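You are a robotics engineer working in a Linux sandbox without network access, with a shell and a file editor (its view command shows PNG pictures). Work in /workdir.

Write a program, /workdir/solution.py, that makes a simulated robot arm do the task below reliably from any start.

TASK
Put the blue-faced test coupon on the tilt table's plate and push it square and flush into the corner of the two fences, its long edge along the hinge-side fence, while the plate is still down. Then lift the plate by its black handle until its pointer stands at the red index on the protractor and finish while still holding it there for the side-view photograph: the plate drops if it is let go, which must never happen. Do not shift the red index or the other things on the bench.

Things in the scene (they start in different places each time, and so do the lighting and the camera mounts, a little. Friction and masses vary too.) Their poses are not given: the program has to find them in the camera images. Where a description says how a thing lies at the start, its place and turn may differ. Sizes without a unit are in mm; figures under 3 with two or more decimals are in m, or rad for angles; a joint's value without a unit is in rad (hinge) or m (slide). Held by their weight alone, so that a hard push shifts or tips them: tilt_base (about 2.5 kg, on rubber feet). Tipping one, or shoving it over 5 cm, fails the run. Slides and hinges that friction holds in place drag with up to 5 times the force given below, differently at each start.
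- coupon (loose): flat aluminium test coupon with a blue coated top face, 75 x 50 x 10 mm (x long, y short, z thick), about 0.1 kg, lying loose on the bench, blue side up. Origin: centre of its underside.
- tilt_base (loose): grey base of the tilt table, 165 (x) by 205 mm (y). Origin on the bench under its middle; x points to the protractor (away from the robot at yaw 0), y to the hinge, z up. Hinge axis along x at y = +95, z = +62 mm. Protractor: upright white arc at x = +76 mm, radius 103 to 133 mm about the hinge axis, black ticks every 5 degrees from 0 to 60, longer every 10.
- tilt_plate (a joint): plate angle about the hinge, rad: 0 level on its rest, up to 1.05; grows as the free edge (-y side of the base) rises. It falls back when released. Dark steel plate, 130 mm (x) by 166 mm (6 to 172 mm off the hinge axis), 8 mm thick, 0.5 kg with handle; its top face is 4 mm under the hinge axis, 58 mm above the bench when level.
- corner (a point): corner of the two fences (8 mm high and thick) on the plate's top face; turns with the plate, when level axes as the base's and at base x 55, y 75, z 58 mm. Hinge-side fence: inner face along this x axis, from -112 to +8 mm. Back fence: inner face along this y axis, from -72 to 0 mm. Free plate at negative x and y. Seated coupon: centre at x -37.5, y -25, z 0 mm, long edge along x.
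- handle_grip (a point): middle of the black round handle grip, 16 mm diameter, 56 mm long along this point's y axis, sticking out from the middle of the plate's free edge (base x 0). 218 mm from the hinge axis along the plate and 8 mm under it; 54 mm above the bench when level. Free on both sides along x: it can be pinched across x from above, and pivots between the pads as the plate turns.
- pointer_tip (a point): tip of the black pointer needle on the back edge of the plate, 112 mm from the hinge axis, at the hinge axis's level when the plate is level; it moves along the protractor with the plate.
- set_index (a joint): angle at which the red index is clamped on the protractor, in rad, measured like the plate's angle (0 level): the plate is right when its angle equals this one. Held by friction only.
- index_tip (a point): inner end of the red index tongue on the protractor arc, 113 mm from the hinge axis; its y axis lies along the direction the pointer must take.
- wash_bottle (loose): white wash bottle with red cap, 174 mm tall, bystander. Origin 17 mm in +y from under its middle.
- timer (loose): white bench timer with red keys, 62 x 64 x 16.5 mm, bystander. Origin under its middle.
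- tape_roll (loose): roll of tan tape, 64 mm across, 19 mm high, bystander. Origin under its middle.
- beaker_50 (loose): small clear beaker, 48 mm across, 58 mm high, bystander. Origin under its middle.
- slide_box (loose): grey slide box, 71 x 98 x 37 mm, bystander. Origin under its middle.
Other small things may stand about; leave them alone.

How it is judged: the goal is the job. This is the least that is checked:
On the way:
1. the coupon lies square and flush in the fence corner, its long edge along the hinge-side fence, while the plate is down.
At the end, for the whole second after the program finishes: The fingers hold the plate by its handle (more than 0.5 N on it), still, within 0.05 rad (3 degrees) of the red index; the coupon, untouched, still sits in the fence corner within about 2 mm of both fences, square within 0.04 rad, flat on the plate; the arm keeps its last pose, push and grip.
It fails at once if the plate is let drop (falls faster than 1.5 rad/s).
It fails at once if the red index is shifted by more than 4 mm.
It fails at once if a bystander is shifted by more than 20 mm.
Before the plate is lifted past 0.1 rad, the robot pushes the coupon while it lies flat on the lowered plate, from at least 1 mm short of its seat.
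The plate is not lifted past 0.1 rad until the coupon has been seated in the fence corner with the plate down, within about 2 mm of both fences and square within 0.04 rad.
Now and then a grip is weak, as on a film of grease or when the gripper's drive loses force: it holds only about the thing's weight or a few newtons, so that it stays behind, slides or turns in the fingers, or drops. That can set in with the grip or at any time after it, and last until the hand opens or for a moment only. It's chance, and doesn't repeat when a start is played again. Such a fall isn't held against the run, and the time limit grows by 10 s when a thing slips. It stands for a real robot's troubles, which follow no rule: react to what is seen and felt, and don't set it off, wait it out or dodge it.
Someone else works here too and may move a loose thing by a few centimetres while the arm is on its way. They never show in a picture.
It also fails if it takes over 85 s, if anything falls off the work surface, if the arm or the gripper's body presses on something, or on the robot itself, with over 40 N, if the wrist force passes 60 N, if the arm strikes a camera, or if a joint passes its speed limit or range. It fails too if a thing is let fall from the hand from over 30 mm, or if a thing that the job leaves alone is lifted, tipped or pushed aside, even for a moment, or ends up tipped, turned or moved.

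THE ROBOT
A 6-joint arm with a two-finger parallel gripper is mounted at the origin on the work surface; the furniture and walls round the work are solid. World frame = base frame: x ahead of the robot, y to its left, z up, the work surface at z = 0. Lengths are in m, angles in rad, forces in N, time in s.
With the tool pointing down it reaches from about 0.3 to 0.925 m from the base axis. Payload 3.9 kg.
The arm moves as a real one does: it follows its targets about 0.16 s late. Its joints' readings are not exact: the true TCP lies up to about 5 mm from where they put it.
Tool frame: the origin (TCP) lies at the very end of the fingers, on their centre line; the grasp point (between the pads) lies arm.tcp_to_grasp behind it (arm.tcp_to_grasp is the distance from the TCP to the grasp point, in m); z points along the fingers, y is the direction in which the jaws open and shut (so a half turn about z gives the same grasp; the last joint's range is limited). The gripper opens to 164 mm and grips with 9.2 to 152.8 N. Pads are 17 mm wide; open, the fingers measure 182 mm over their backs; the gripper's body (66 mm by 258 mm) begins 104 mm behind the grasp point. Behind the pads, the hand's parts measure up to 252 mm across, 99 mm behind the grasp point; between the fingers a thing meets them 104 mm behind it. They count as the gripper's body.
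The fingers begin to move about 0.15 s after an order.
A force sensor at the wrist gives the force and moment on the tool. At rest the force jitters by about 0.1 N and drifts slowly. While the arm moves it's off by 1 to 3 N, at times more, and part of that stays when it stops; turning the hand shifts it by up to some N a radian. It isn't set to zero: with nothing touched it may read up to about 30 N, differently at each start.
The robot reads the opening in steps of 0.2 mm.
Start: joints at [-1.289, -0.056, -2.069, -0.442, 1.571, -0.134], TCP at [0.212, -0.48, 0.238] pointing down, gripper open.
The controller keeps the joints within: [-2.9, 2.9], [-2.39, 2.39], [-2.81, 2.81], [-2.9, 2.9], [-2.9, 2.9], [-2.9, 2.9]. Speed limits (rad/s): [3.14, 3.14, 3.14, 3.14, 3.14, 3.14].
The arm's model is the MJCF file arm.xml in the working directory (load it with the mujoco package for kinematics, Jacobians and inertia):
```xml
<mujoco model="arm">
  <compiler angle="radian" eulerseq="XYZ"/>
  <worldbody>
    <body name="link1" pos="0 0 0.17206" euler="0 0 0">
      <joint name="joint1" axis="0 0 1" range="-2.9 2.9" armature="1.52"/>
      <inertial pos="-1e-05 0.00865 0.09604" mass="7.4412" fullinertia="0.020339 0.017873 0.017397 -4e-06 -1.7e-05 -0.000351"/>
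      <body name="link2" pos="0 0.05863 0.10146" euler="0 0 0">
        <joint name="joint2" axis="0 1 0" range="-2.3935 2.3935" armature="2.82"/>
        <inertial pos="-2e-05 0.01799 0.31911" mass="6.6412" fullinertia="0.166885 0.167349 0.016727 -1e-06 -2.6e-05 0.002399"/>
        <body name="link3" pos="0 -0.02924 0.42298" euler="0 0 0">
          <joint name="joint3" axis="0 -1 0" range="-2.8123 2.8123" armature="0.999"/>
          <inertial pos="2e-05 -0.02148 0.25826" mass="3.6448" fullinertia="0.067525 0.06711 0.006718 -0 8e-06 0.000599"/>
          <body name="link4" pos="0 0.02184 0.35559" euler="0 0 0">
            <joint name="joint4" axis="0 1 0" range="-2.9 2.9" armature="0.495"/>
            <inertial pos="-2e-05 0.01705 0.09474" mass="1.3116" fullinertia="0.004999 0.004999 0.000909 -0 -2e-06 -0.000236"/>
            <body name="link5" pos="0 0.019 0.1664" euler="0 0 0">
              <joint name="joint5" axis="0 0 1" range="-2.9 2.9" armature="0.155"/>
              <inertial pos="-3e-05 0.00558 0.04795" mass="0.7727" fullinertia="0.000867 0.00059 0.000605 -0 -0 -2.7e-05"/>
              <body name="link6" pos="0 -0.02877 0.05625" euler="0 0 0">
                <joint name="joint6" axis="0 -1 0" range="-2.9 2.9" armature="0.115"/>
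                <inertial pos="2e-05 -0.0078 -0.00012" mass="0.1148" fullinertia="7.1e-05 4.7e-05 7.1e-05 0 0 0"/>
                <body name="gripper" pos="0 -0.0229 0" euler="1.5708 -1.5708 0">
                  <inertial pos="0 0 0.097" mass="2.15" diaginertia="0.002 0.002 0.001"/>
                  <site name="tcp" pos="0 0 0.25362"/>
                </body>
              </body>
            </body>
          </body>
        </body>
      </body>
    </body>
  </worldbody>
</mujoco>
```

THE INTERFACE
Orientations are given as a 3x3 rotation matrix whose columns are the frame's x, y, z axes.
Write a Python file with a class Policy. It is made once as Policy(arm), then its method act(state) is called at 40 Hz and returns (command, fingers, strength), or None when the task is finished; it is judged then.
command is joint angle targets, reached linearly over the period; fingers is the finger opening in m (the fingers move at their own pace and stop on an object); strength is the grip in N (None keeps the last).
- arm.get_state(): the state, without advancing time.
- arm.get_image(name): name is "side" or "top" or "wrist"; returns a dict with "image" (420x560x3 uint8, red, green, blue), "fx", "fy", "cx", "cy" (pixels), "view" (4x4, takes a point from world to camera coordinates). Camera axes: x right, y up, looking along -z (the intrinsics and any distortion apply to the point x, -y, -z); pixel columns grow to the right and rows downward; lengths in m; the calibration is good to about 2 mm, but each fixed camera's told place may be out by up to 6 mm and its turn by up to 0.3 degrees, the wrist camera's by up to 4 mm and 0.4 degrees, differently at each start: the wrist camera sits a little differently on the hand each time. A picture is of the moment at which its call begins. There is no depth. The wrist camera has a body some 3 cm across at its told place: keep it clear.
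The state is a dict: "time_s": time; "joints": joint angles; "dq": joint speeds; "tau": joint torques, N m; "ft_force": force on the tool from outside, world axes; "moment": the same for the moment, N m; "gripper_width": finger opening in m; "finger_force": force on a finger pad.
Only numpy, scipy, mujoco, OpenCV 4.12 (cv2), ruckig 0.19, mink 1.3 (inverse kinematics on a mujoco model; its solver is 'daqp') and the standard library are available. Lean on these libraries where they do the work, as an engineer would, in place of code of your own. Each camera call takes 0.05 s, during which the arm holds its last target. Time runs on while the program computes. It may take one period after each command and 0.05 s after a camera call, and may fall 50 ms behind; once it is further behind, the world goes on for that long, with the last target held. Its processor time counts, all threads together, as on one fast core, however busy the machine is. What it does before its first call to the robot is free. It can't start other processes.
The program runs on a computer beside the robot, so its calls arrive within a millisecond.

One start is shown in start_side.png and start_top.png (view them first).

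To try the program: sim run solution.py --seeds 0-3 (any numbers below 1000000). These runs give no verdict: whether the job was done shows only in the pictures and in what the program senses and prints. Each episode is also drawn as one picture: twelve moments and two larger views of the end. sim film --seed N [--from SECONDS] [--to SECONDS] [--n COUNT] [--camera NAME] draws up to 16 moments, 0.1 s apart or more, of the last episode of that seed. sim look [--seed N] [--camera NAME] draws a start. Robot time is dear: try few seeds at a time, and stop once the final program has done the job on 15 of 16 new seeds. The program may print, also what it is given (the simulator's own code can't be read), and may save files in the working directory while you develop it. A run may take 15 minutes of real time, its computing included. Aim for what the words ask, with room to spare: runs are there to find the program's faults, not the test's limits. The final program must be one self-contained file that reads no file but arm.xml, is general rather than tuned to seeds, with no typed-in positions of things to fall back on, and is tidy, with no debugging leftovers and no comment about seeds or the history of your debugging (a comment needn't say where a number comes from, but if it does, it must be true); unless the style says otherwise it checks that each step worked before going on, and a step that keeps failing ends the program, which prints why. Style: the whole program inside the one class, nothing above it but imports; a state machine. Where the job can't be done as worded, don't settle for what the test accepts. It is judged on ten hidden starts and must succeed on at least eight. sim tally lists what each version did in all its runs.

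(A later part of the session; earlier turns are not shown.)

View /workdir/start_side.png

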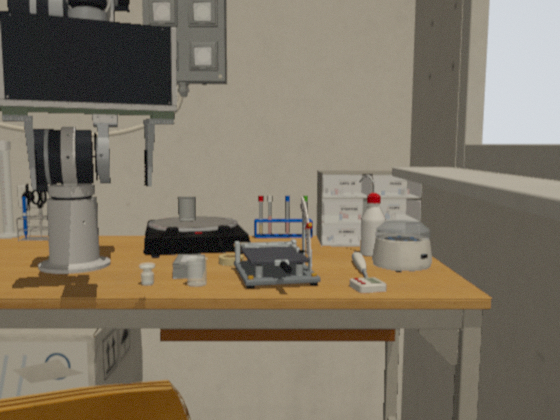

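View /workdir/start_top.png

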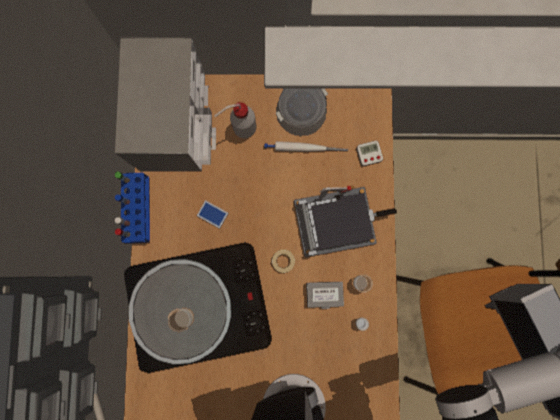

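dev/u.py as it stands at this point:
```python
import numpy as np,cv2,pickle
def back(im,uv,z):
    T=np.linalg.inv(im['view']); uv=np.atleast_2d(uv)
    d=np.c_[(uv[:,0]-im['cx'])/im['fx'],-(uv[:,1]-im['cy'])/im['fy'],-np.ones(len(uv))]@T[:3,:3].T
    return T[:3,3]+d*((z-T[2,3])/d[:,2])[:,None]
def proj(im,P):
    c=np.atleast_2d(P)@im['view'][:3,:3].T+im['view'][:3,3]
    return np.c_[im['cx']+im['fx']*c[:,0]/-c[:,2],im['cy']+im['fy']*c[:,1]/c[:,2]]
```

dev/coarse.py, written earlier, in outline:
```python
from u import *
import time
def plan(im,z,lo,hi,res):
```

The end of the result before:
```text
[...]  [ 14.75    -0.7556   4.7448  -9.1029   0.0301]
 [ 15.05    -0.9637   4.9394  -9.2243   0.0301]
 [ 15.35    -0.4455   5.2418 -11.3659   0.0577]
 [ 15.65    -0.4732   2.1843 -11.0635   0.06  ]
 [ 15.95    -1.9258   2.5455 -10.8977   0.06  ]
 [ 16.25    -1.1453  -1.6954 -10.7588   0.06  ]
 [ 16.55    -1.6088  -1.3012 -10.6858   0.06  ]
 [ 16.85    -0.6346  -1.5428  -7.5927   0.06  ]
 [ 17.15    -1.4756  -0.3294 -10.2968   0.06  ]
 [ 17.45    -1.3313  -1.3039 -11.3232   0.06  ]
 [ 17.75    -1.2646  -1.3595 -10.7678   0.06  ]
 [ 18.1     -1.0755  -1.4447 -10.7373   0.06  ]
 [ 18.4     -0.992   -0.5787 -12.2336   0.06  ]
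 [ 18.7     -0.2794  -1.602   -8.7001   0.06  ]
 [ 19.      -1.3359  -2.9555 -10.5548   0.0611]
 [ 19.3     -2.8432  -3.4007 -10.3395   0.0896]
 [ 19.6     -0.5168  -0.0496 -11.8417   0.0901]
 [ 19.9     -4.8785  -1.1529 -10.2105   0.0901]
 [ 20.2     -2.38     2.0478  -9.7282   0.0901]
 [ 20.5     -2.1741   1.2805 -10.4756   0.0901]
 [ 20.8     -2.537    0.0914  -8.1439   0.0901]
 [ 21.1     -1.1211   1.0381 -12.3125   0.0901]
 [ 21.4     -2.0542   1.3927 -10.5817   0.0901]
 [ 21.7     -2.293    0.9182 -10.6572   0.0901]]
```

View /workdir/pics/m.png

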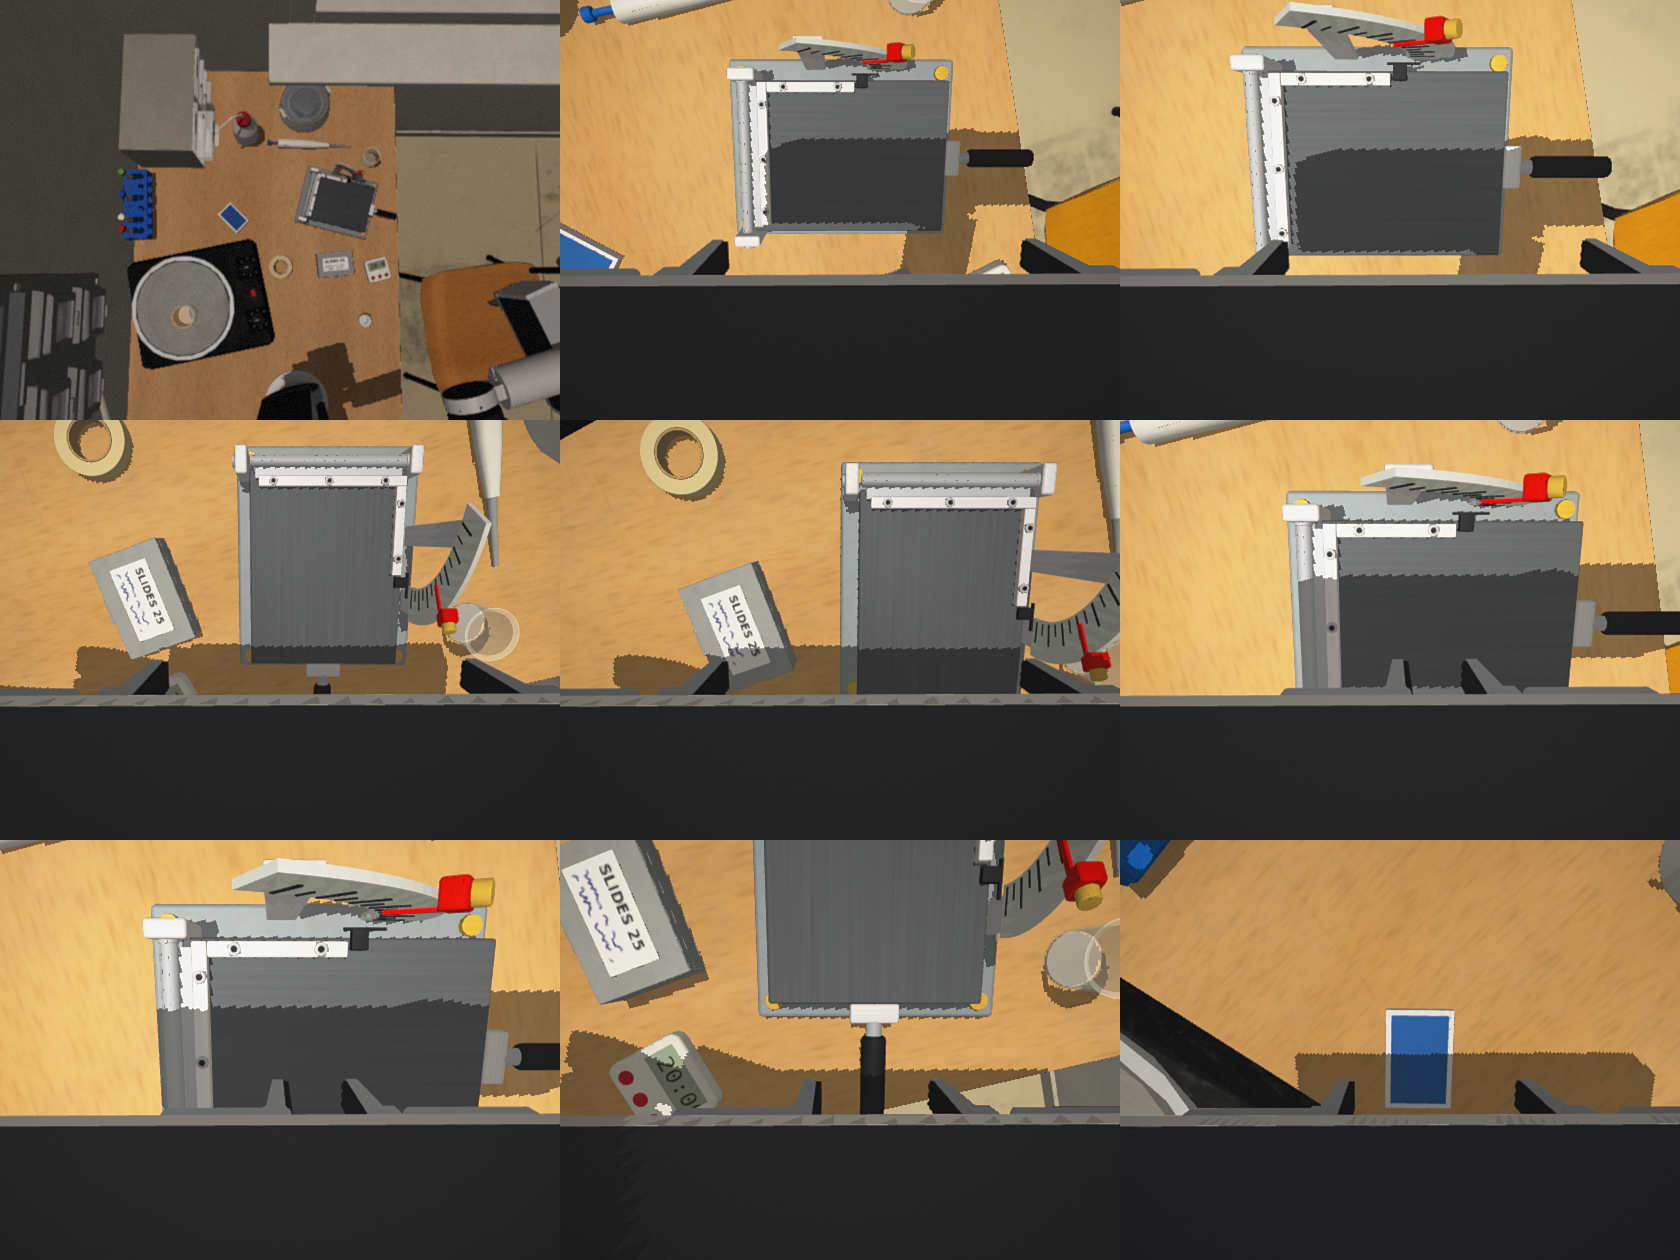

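```bash
cd /workdir/dev; python -c "
from u import *
from coarse import *
o=pickle.load(open('../data/p0.pkl','rb'))
a=cv2.resize(o['top']['image'][20:300,100:380,::-1],None,fx=3,fy=3,interpolation=cv2.INTER_CUBIC)
b=cv2.resize(o['side']['image'][130:340,130:440,::-1],None,fx=4,fy=4,interpolation=cv2.INTER_CUBIC)
cv2.imwrite('../pics/m.png',np.hstack([a,b[:,:1100]]))
t=o['top']
for i in [1,2,3,4,5,6]+list(range(8,20)):
    I=cv2.imread(f'../pics/look_{i}.png').astype(int); m=((I[...,0]-I[...,2]>35)).astype(np.uint8); m[:,:165]=0; m[:170]=0
    n,l,s,c=cv2.connectedComponentsWithStats(m); k=1+s[1:,4].argmax(); print(i,back(t,c[k],.01).round(3))
for z in (0,.1,.2,.25): print(z,back(t,[[203,166],[197,152],[214,160],[244,120],[152,172]],z).round(3).tolist())
print(proj(o['side'],[[.66,.28,z] for z in (0,.1,.2)]))
"
```

View /workdir/pics/m.png

```text
1 [[0.507 0.18  0.01 ]]
2 [[0.519 0.187 0.01 ]]
3 [[0.557 0.267 0.01 ]]
4 [[0.51  0.252 0.01 ]]
5 [[0.516 0.323 0.01 ]]
6 [[0.565 0.16  0.01 ]]
8 [[0.538 0.204 0.01 ]]
9 [[0.537 0.22  0.01 ]]
10 [[0.489 0.278 0.01 ]]
11 [[0.588 0.234 0.01 ]]
12 [[0.611 0.202 0.01 ]]
13 [[0.508 0.307 0.01 ]]
14 [[0.547 0.323 0.01 ]]
15 [[0.548 0.314 0.01 ]]
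16 [[0.502 0.211 0.01 ]]
17 [[0.62  0.201 0.01 ]]
18 [[0.507 0.267 0.01 ]]
19 [[0.518 0.29  0.01 ]]
0 [[0.656, 0.269, 0.0], [0.698, 0.288, 0.0], [0.674, 0.238, 0.0], [0.793, 0.152, 0.0], [0.638, 0.416, 0.0]]
0.1 [[0.636, 0.254, 0.1], [0.674, 0.271, 0.1], [0.652, 0.225, 0.1], [0.763, 0.146, 0.1], [0.619, 0.391, 0.1]]
0.2 [[0.616, 0.24, 0.2], [0.651, 0.255, 0.2], [0.631, 0.213, 0.2], [0.733, 0.139, 0.2], [0.6, 0.365, 0.2]]
0.25 [[0.605, 0.232, 0.25], [0.639, 0.247, 0.25], [0.62, 0.206, 0.25], [0.718, 0.136, 0.25], [0.59, 0.353, 0.25]]
[[321.34271683 238.29929198]
 [321.00527778 205.98288932]
 [320.66207753 173.11473799]]
```

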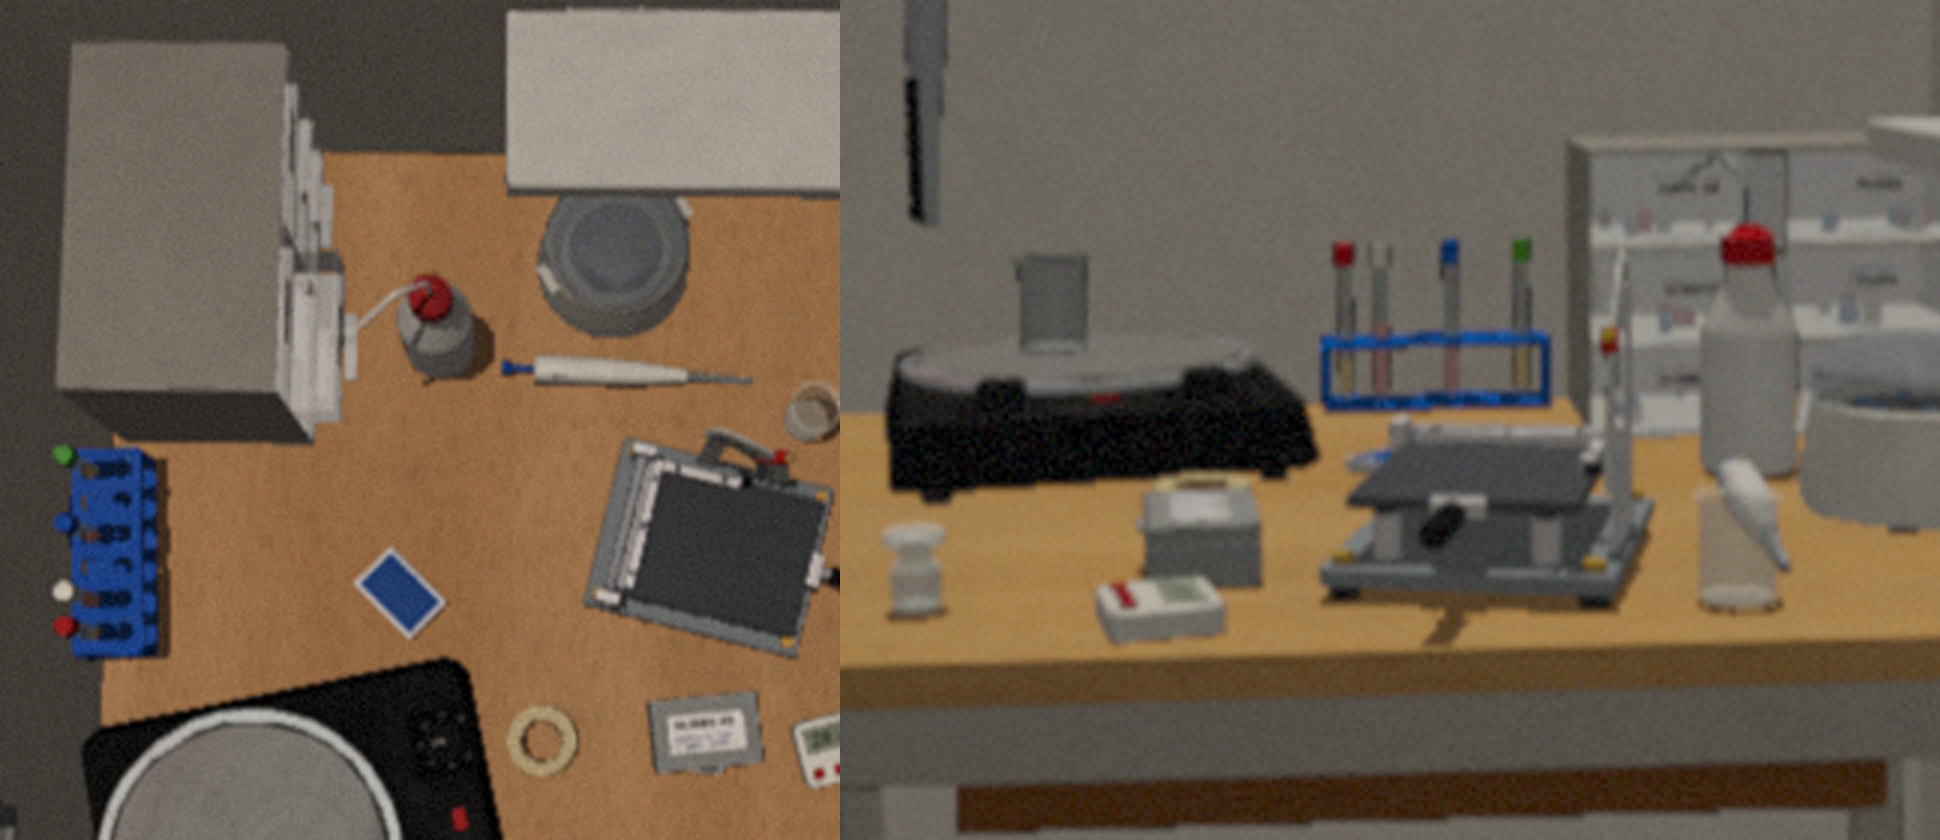

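```bash
cd /workdir/dev; python -c "
from u import *
ims,log=pickle.load(open('../data/p1.pkl','rb'))
a=cv2.resize(ims[2]['image'][0:270,100:510,::-1],None,fx=4,fy=4,interpolation=cv2.INTER_CUBIC)
cv2.imwrite('../pics/m.png',a)
a=cv2.resize(ims[4]['image'][30:280,260:560,::-1],None,fx=4,fy=4,interpolation=cv2.INTER_CUBIC)
b=cv2.resize(ims[8]['image'][150:290,200:420,::-1],None,fx=4,fy=4,interpolation=cv2.INTER_CUBIC)
cv2.imwrite('../pics/m2.png',np.hstack([a,cv2.copyMakeBorder(b,0,440,0,0,0)]))
"
```

View /workdir/pics/m.png

View /workdir/pics/m2.png

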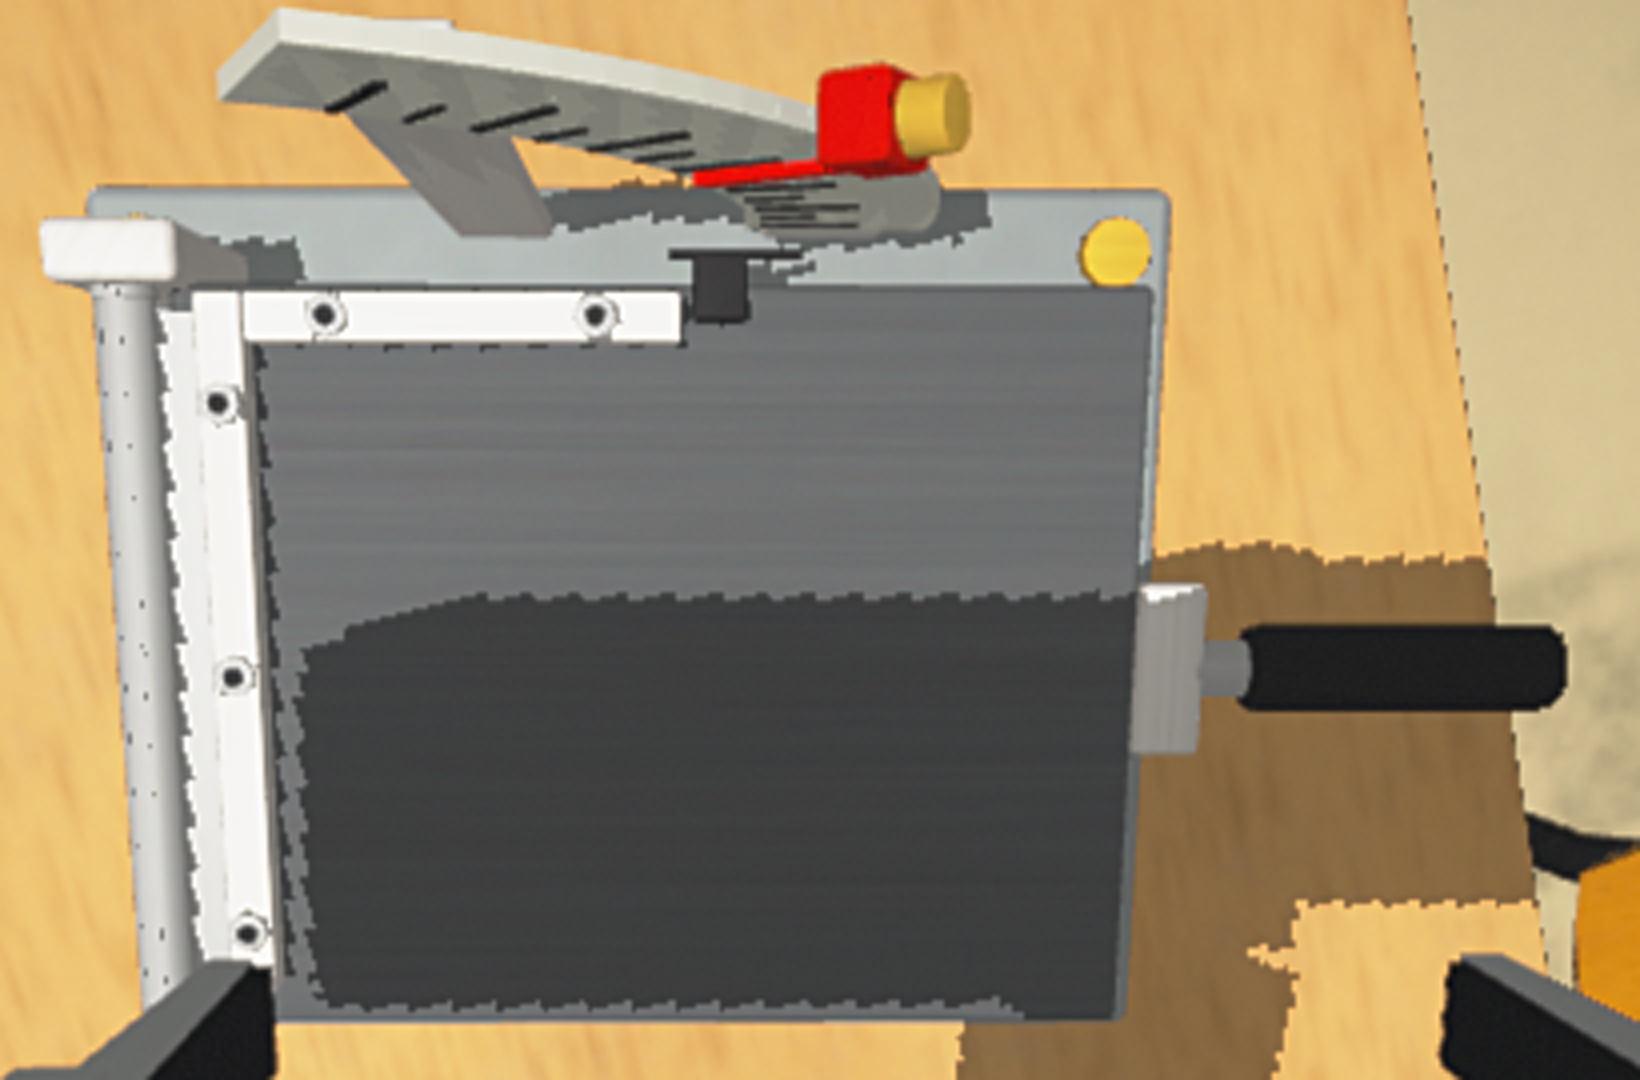

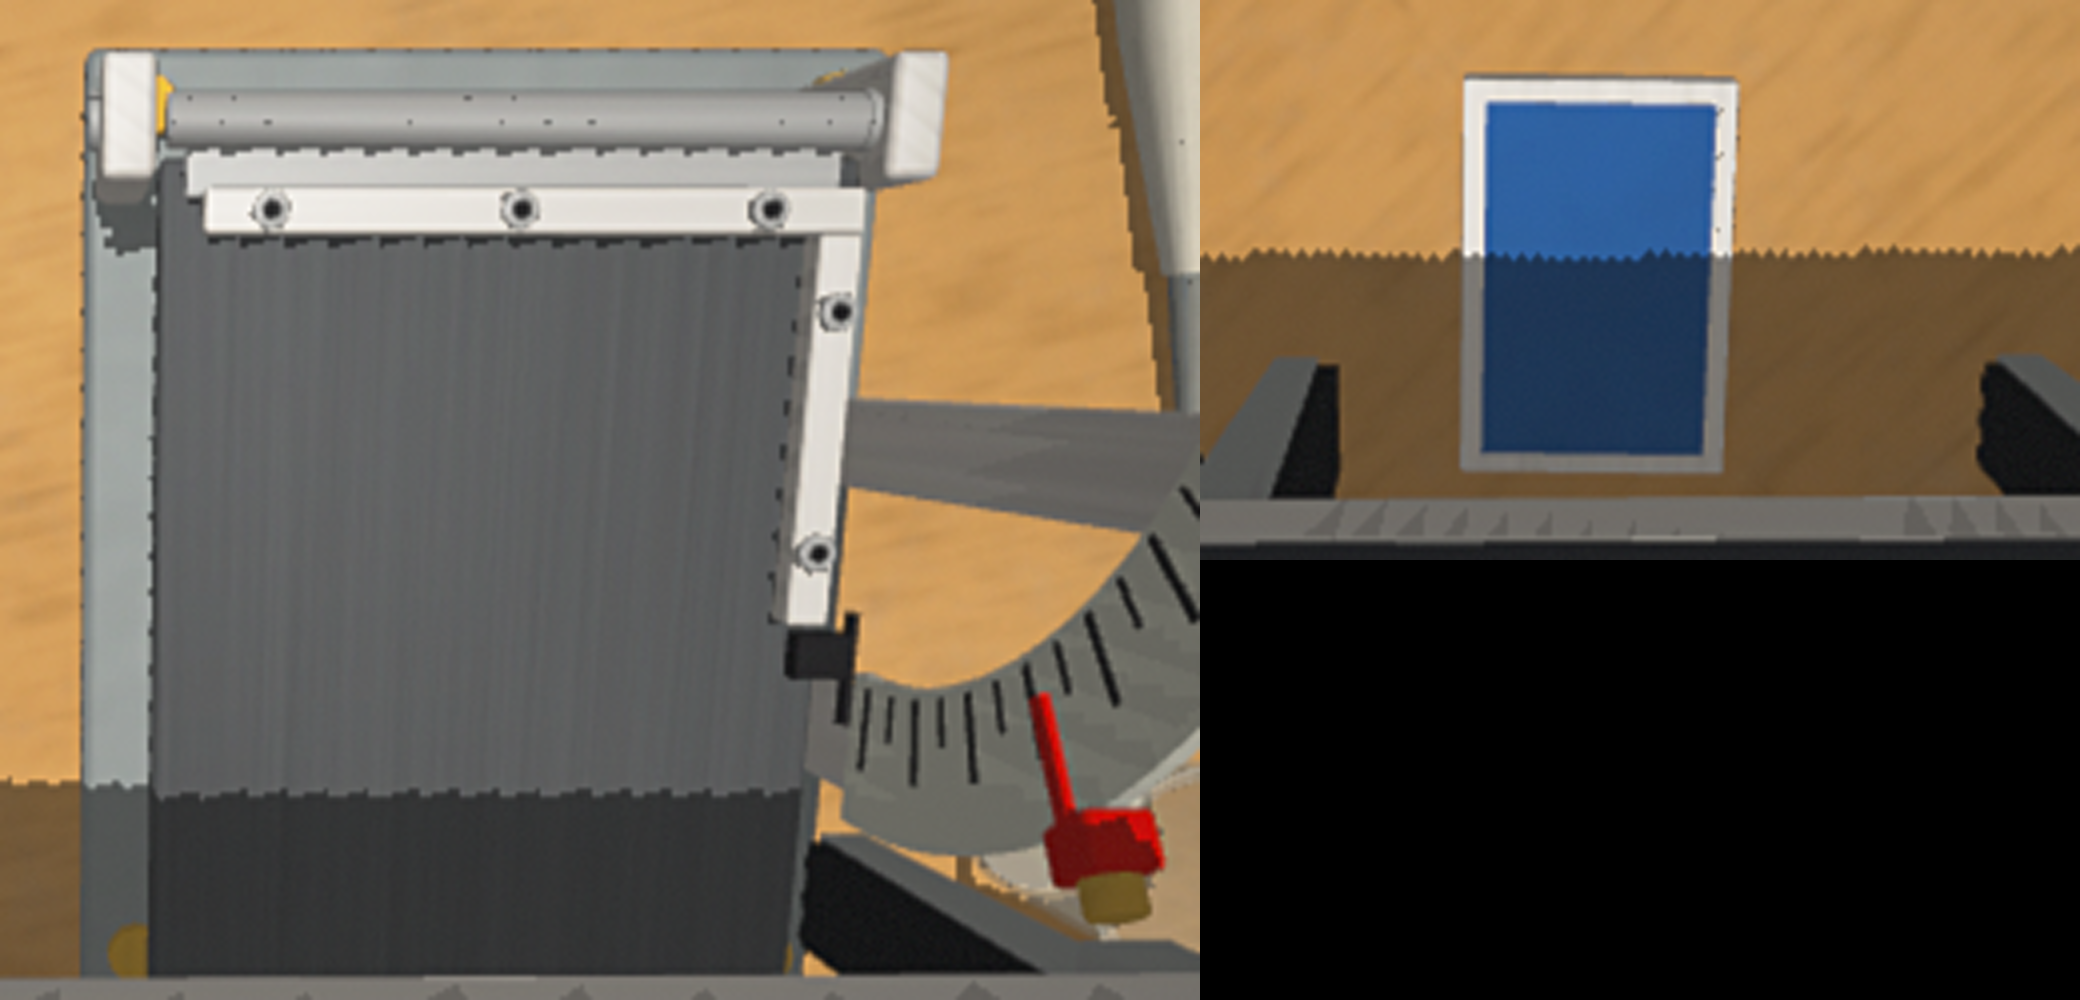

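```bash
cd /workdir/dev; cat > cal.py <<'E'
from u import *
from scipy.optimize import least_squares
from scipy.ndimage import map_coordinates
from scipy.spatial.transform import Rotation as Rot
np.set_printoptions(precision=2,suppress=True,linewidth=170)
ims,log=pickle.load(open('../data/p1.pkl','rb'))
def W(p,P): return (np.array(P)*1e-3)@Rot.from_euler('z',p[3]).as_matrix().T+p[:3]
def dots(im):
    g=np.log(im['image'].max(2).astype(np.float32)+10)
    bh=cv2.morphologyEx(g,cv2.MORPH_BLACKHAT,cv2.getStructuringElement(cv2.MORPH_ELLIPSE,(9,9)))
    r=cv2.GaussianBlur(bh,(0,0),1.3)
    v,u=np.nonzero((r==cv2.dilate(r,np.ones((7,7))))&(r>.35)); out=[]
    for a,b in zip(u,v):
        if 4<a<555 and 4<b<270:
            w=np.maximum(bh[b-3:b+4,a-3:a+4]-.4*bh[b,a],0); m=cv2.moments(w); out.append([a-3+m['m10']/m['m00'],b-3+m['m01']/m['m00'],r[b,a]])
    return np.array(out)
E=[((55,8,66),(55,70,66),1),((50,75,66),(-55,75,66),1),((63,8,66),(63,70,66),-1),((57,3,66),(61,3,66),1),((-57,77,66),(-57,81,66),-1),((-65,-70,58),(-65,70,58),1),((-60,-77,58),(-22,-77,58),-1),((22,-77,58),(60,-77,58),-1),((65,-70,58),(65,-25,58),-1)]
def fit(im,p):
    g=im['image'].astype(np.float32).mean(2)
    for rad in (8,4,2,2):
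        A=[];U=[];N=[];I=[]
        for k,(a,b,s) in enumerate(E):
            P=np.linspace(a,b,int(np.linalg.norm(np.subtract(a,b))/2)+1); uv=proj(im,W(p,P)); t=uv[-1]-uv[0]; n=np.array([-t[1],t[0]])/np.hypot(*t)
            o=np.arange(-rad-.5,rad+.6,.1)
            for Pi,x in zip(P,uv):
                if x[1]>236 or x[1]<3: continue
                pr=map_coordinates(g,(x+o[:,None]*n).T[::-1],order=3 if 0 else 1); d=abs(pr[10:]-pr[:-10]); d=np.convolve(d,np.ones(5)/5,'same'); j=d.argmax()
                if d[j]>8: A.append(Pi);U.append(x+o[j+5]*n);N.append(n);I.append(k)
        A,U,N,I=map(np.array,(A,U,N,I)); f=lambda p:((proj(im,W(p,A))-U)*N).sum(1)
        p=least_squares(f,p,loss='cauchy',f_scale=.4,x_scale=.001).x
    r=f(p); print(p*1e3,np.array([np.median(r[I==k]) if (I==k).any() else np.nan for k in range(len(E))])); return p
out=[];obs=[]
for i in (1,2,3,4,5,6):
    im=ims[i]; best=None
    D=dots(im); X=back(im,D[:,:2],.068)
    S=np.array([[-45,79,68],[0,79,68],[45,79,68],[59,60,68],[59,16,68]])
    p=np.array([.544,-.123,0,-.25]); q=W(p,S)
    sh=(X[:,None]-q[None]).reshape(-1,3); sh=sh[np.linalg.norm(sh,axis=1)<.02]
    sc=[np.minimum(np.linalg.norm(X[:,None]-(q+s)[None],axis=2).min(0),.005).sum() for s in sh]; p[:3]+=sh[np.argmin(sc)]
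    p=fit(im,p); q=proj(im,W(p,S)); d=np.linalg.norm(D[:,None,:2]-q[None],axis=2); j=d.argmin(0)
    obs.append((im,p,D[j,:2],d.min(0)<8)); print('  ',len(D),D[j,2],d.min(0))
    v=cv2.resize(im['image'][:280,:,::-1],None,fx=1.6,fy=1.6)
    for a,b,_ in E: cv2.line(v,*[tuple(int(c) for c in (x+.5)*1.6) for x in proj(im,W(p,[a,b]))],(0,255,0))
    for x in D: cv2.circle(v,tuple(int(c) for c in (x[:2]+.5)*1.6),5,(0,0,255))
    out.append(v)
cv2.imwrite('../pics/m.png',np.vstack([np.hstack(out[i:i+2]) for i in (0,2,4)]))
for k in range(5):
    r=least_squares(lambda P:np.concatenate([proj(im,W(p,P))[0]-u[k] for im,p,u,ok in obs if ok[k]]),S[k]*1.); print(r.x,r.fun)
for im,p,_,_ in obs:
    I=im['image'].astype(int); v,u=np.nonzero((I[...,0]>2.5*I[...,1])&(I[...,0]>60)); C=np.linalg.inv(im['view'])[:3,3]; R=Rot.from_euler('z',p[3]).as_matrix()
    c=(C-p[:3])@R*1e3; d=(back(im,np.c_[u,v],0)-C)@R; o=[]
    for x in (69,70,71,72,73):
        P=c+d*((x-c[0])/d[:,0])[:,None]; r=np.hypot(95-P[:,1],P[:,2]-62); a=np.degrees(np.arctan2(P[:,2]-62,95-P[:,1])); k=(r>110)&(r<128)&(a>0)&(a<60)
        o+=[np.median(a[k]),np.percentile(r[k],3)] if k.any() else [0,0]
    print(c,np.array(o))
E
python cal.py
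```

View /workdir/pics/m.png

```text
[ 543.51 -122.45    2.12 -248.78] [-0.05  0.5   0.1   0.02  0.51 -0.    0.35 -0.19 -0.11]
   70 [0.61 0.8  0.85 0.93 0.86] [0.89 0.78 0.37 1.38 0.9 ]
[ 542.97 -122.74    3.52 -251.31] [-0.2  -0.01  0.3  -0.41   nan   nan  0.19 -0.12  0.01]
   65 [1.03 0.99 1.02 1.03 1.  ] [0.84 0.62 0.23 1.47 0.94]
[ 548.28 -124.46    3.15 -251.79] [-0.4   0.01  0.31  0.3  -0.1  -0.     nan   nan  0.1 ]
   75 [0.92 0.9  0.97 0.97 0.89] [0.22 0.08 0.29 1.43 1.03]
[ 547.09 -124.64    4.93 -251.9 ] [-0.36 -0.    0.29  0.39 -0.5   0.1    nan   nan  0.4 ]
   81 [1.01 1.09 1.12 1.09 1.03] [0.59 0.58 0.53 1.43 1.35]
[ 542.14 -123.18    1.26 -245.74] [-0.2  -0.08  0.29  0.08   nan   nan  0.68 -0.03 -0.3 ]
   49 [1.01 1.01 1.07 1.06 1.14] [67.18  1.8   1.27  2.33  1.41]
[ 541.68 -123.45    1.03 -250.33] [ 0.09 -0.12 -0.01  0.11   nan   nan   nan -0.01  0.09]
   53 [1.07 1.07 1.12 1.13 1.21] [76.64  2.69  2.16  3.38  2.1 ]
[-45.07  78.62  70.02] [ 0.6  -0.16 -0.48  0.03  0.13  0.09 -0.22 -0.09]
[-0.31 79.09 70.21] [-0.33 -0.16 -1.    0.19  0.03 -0.56 -0.12 -0.7   0.9   0.23  1.16 -0.33]
[44.88 79.31 69.08] [-0.22  0.08 -0.71 -0.03 -0.04 -0.48 -0.01 -0.74  0.5   0.2   1.14 -0.25]
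[58.98 61.21 68.7 ] [-0.19  0.03 -0.6  -0.13 -0.13 -0.26 -0.1  -0.47  0.23  0.08  0.9  -0.13]
[58.87 16.9  68.75] [-0.2  -0.   -0.5  -0.02 -0.1  -0.07 -0.23  0.11 -0.02 -0.12  0.48 -0.07]
[ 30.51  19.84 431.14] [ 37.15 117.59  34.13 113.99  30.9  111.29  27.67 110.58  24.67 110.78]
[ 31.02   0.49 359.86] [ 36.39 117.19  34.21 114.04  31.85 111.19  29.57 110.66  27.12 110.57]
[-45.    30.2  429.97] [ 35.49 115.86  34.35 114.65  33.23 113.49  32.15 112.33  31.02 111.22]
[-83.85  50.55 388.37] [ 34.67 114.56  33.95 113.91  33.18 113.28  32.41 112.67  31.66 112.07]
[ 51.9   40.8  332.13] [ 38.28 117.32  34.06 113.42  29.11 111.21  23.93 110.59  18.78 110.55]
[ 51.94  41.48 293.24] [ 38.9  117.85  35.06 114.52  31.01 111.9   26.83 110.87  22.63 110.56]
```

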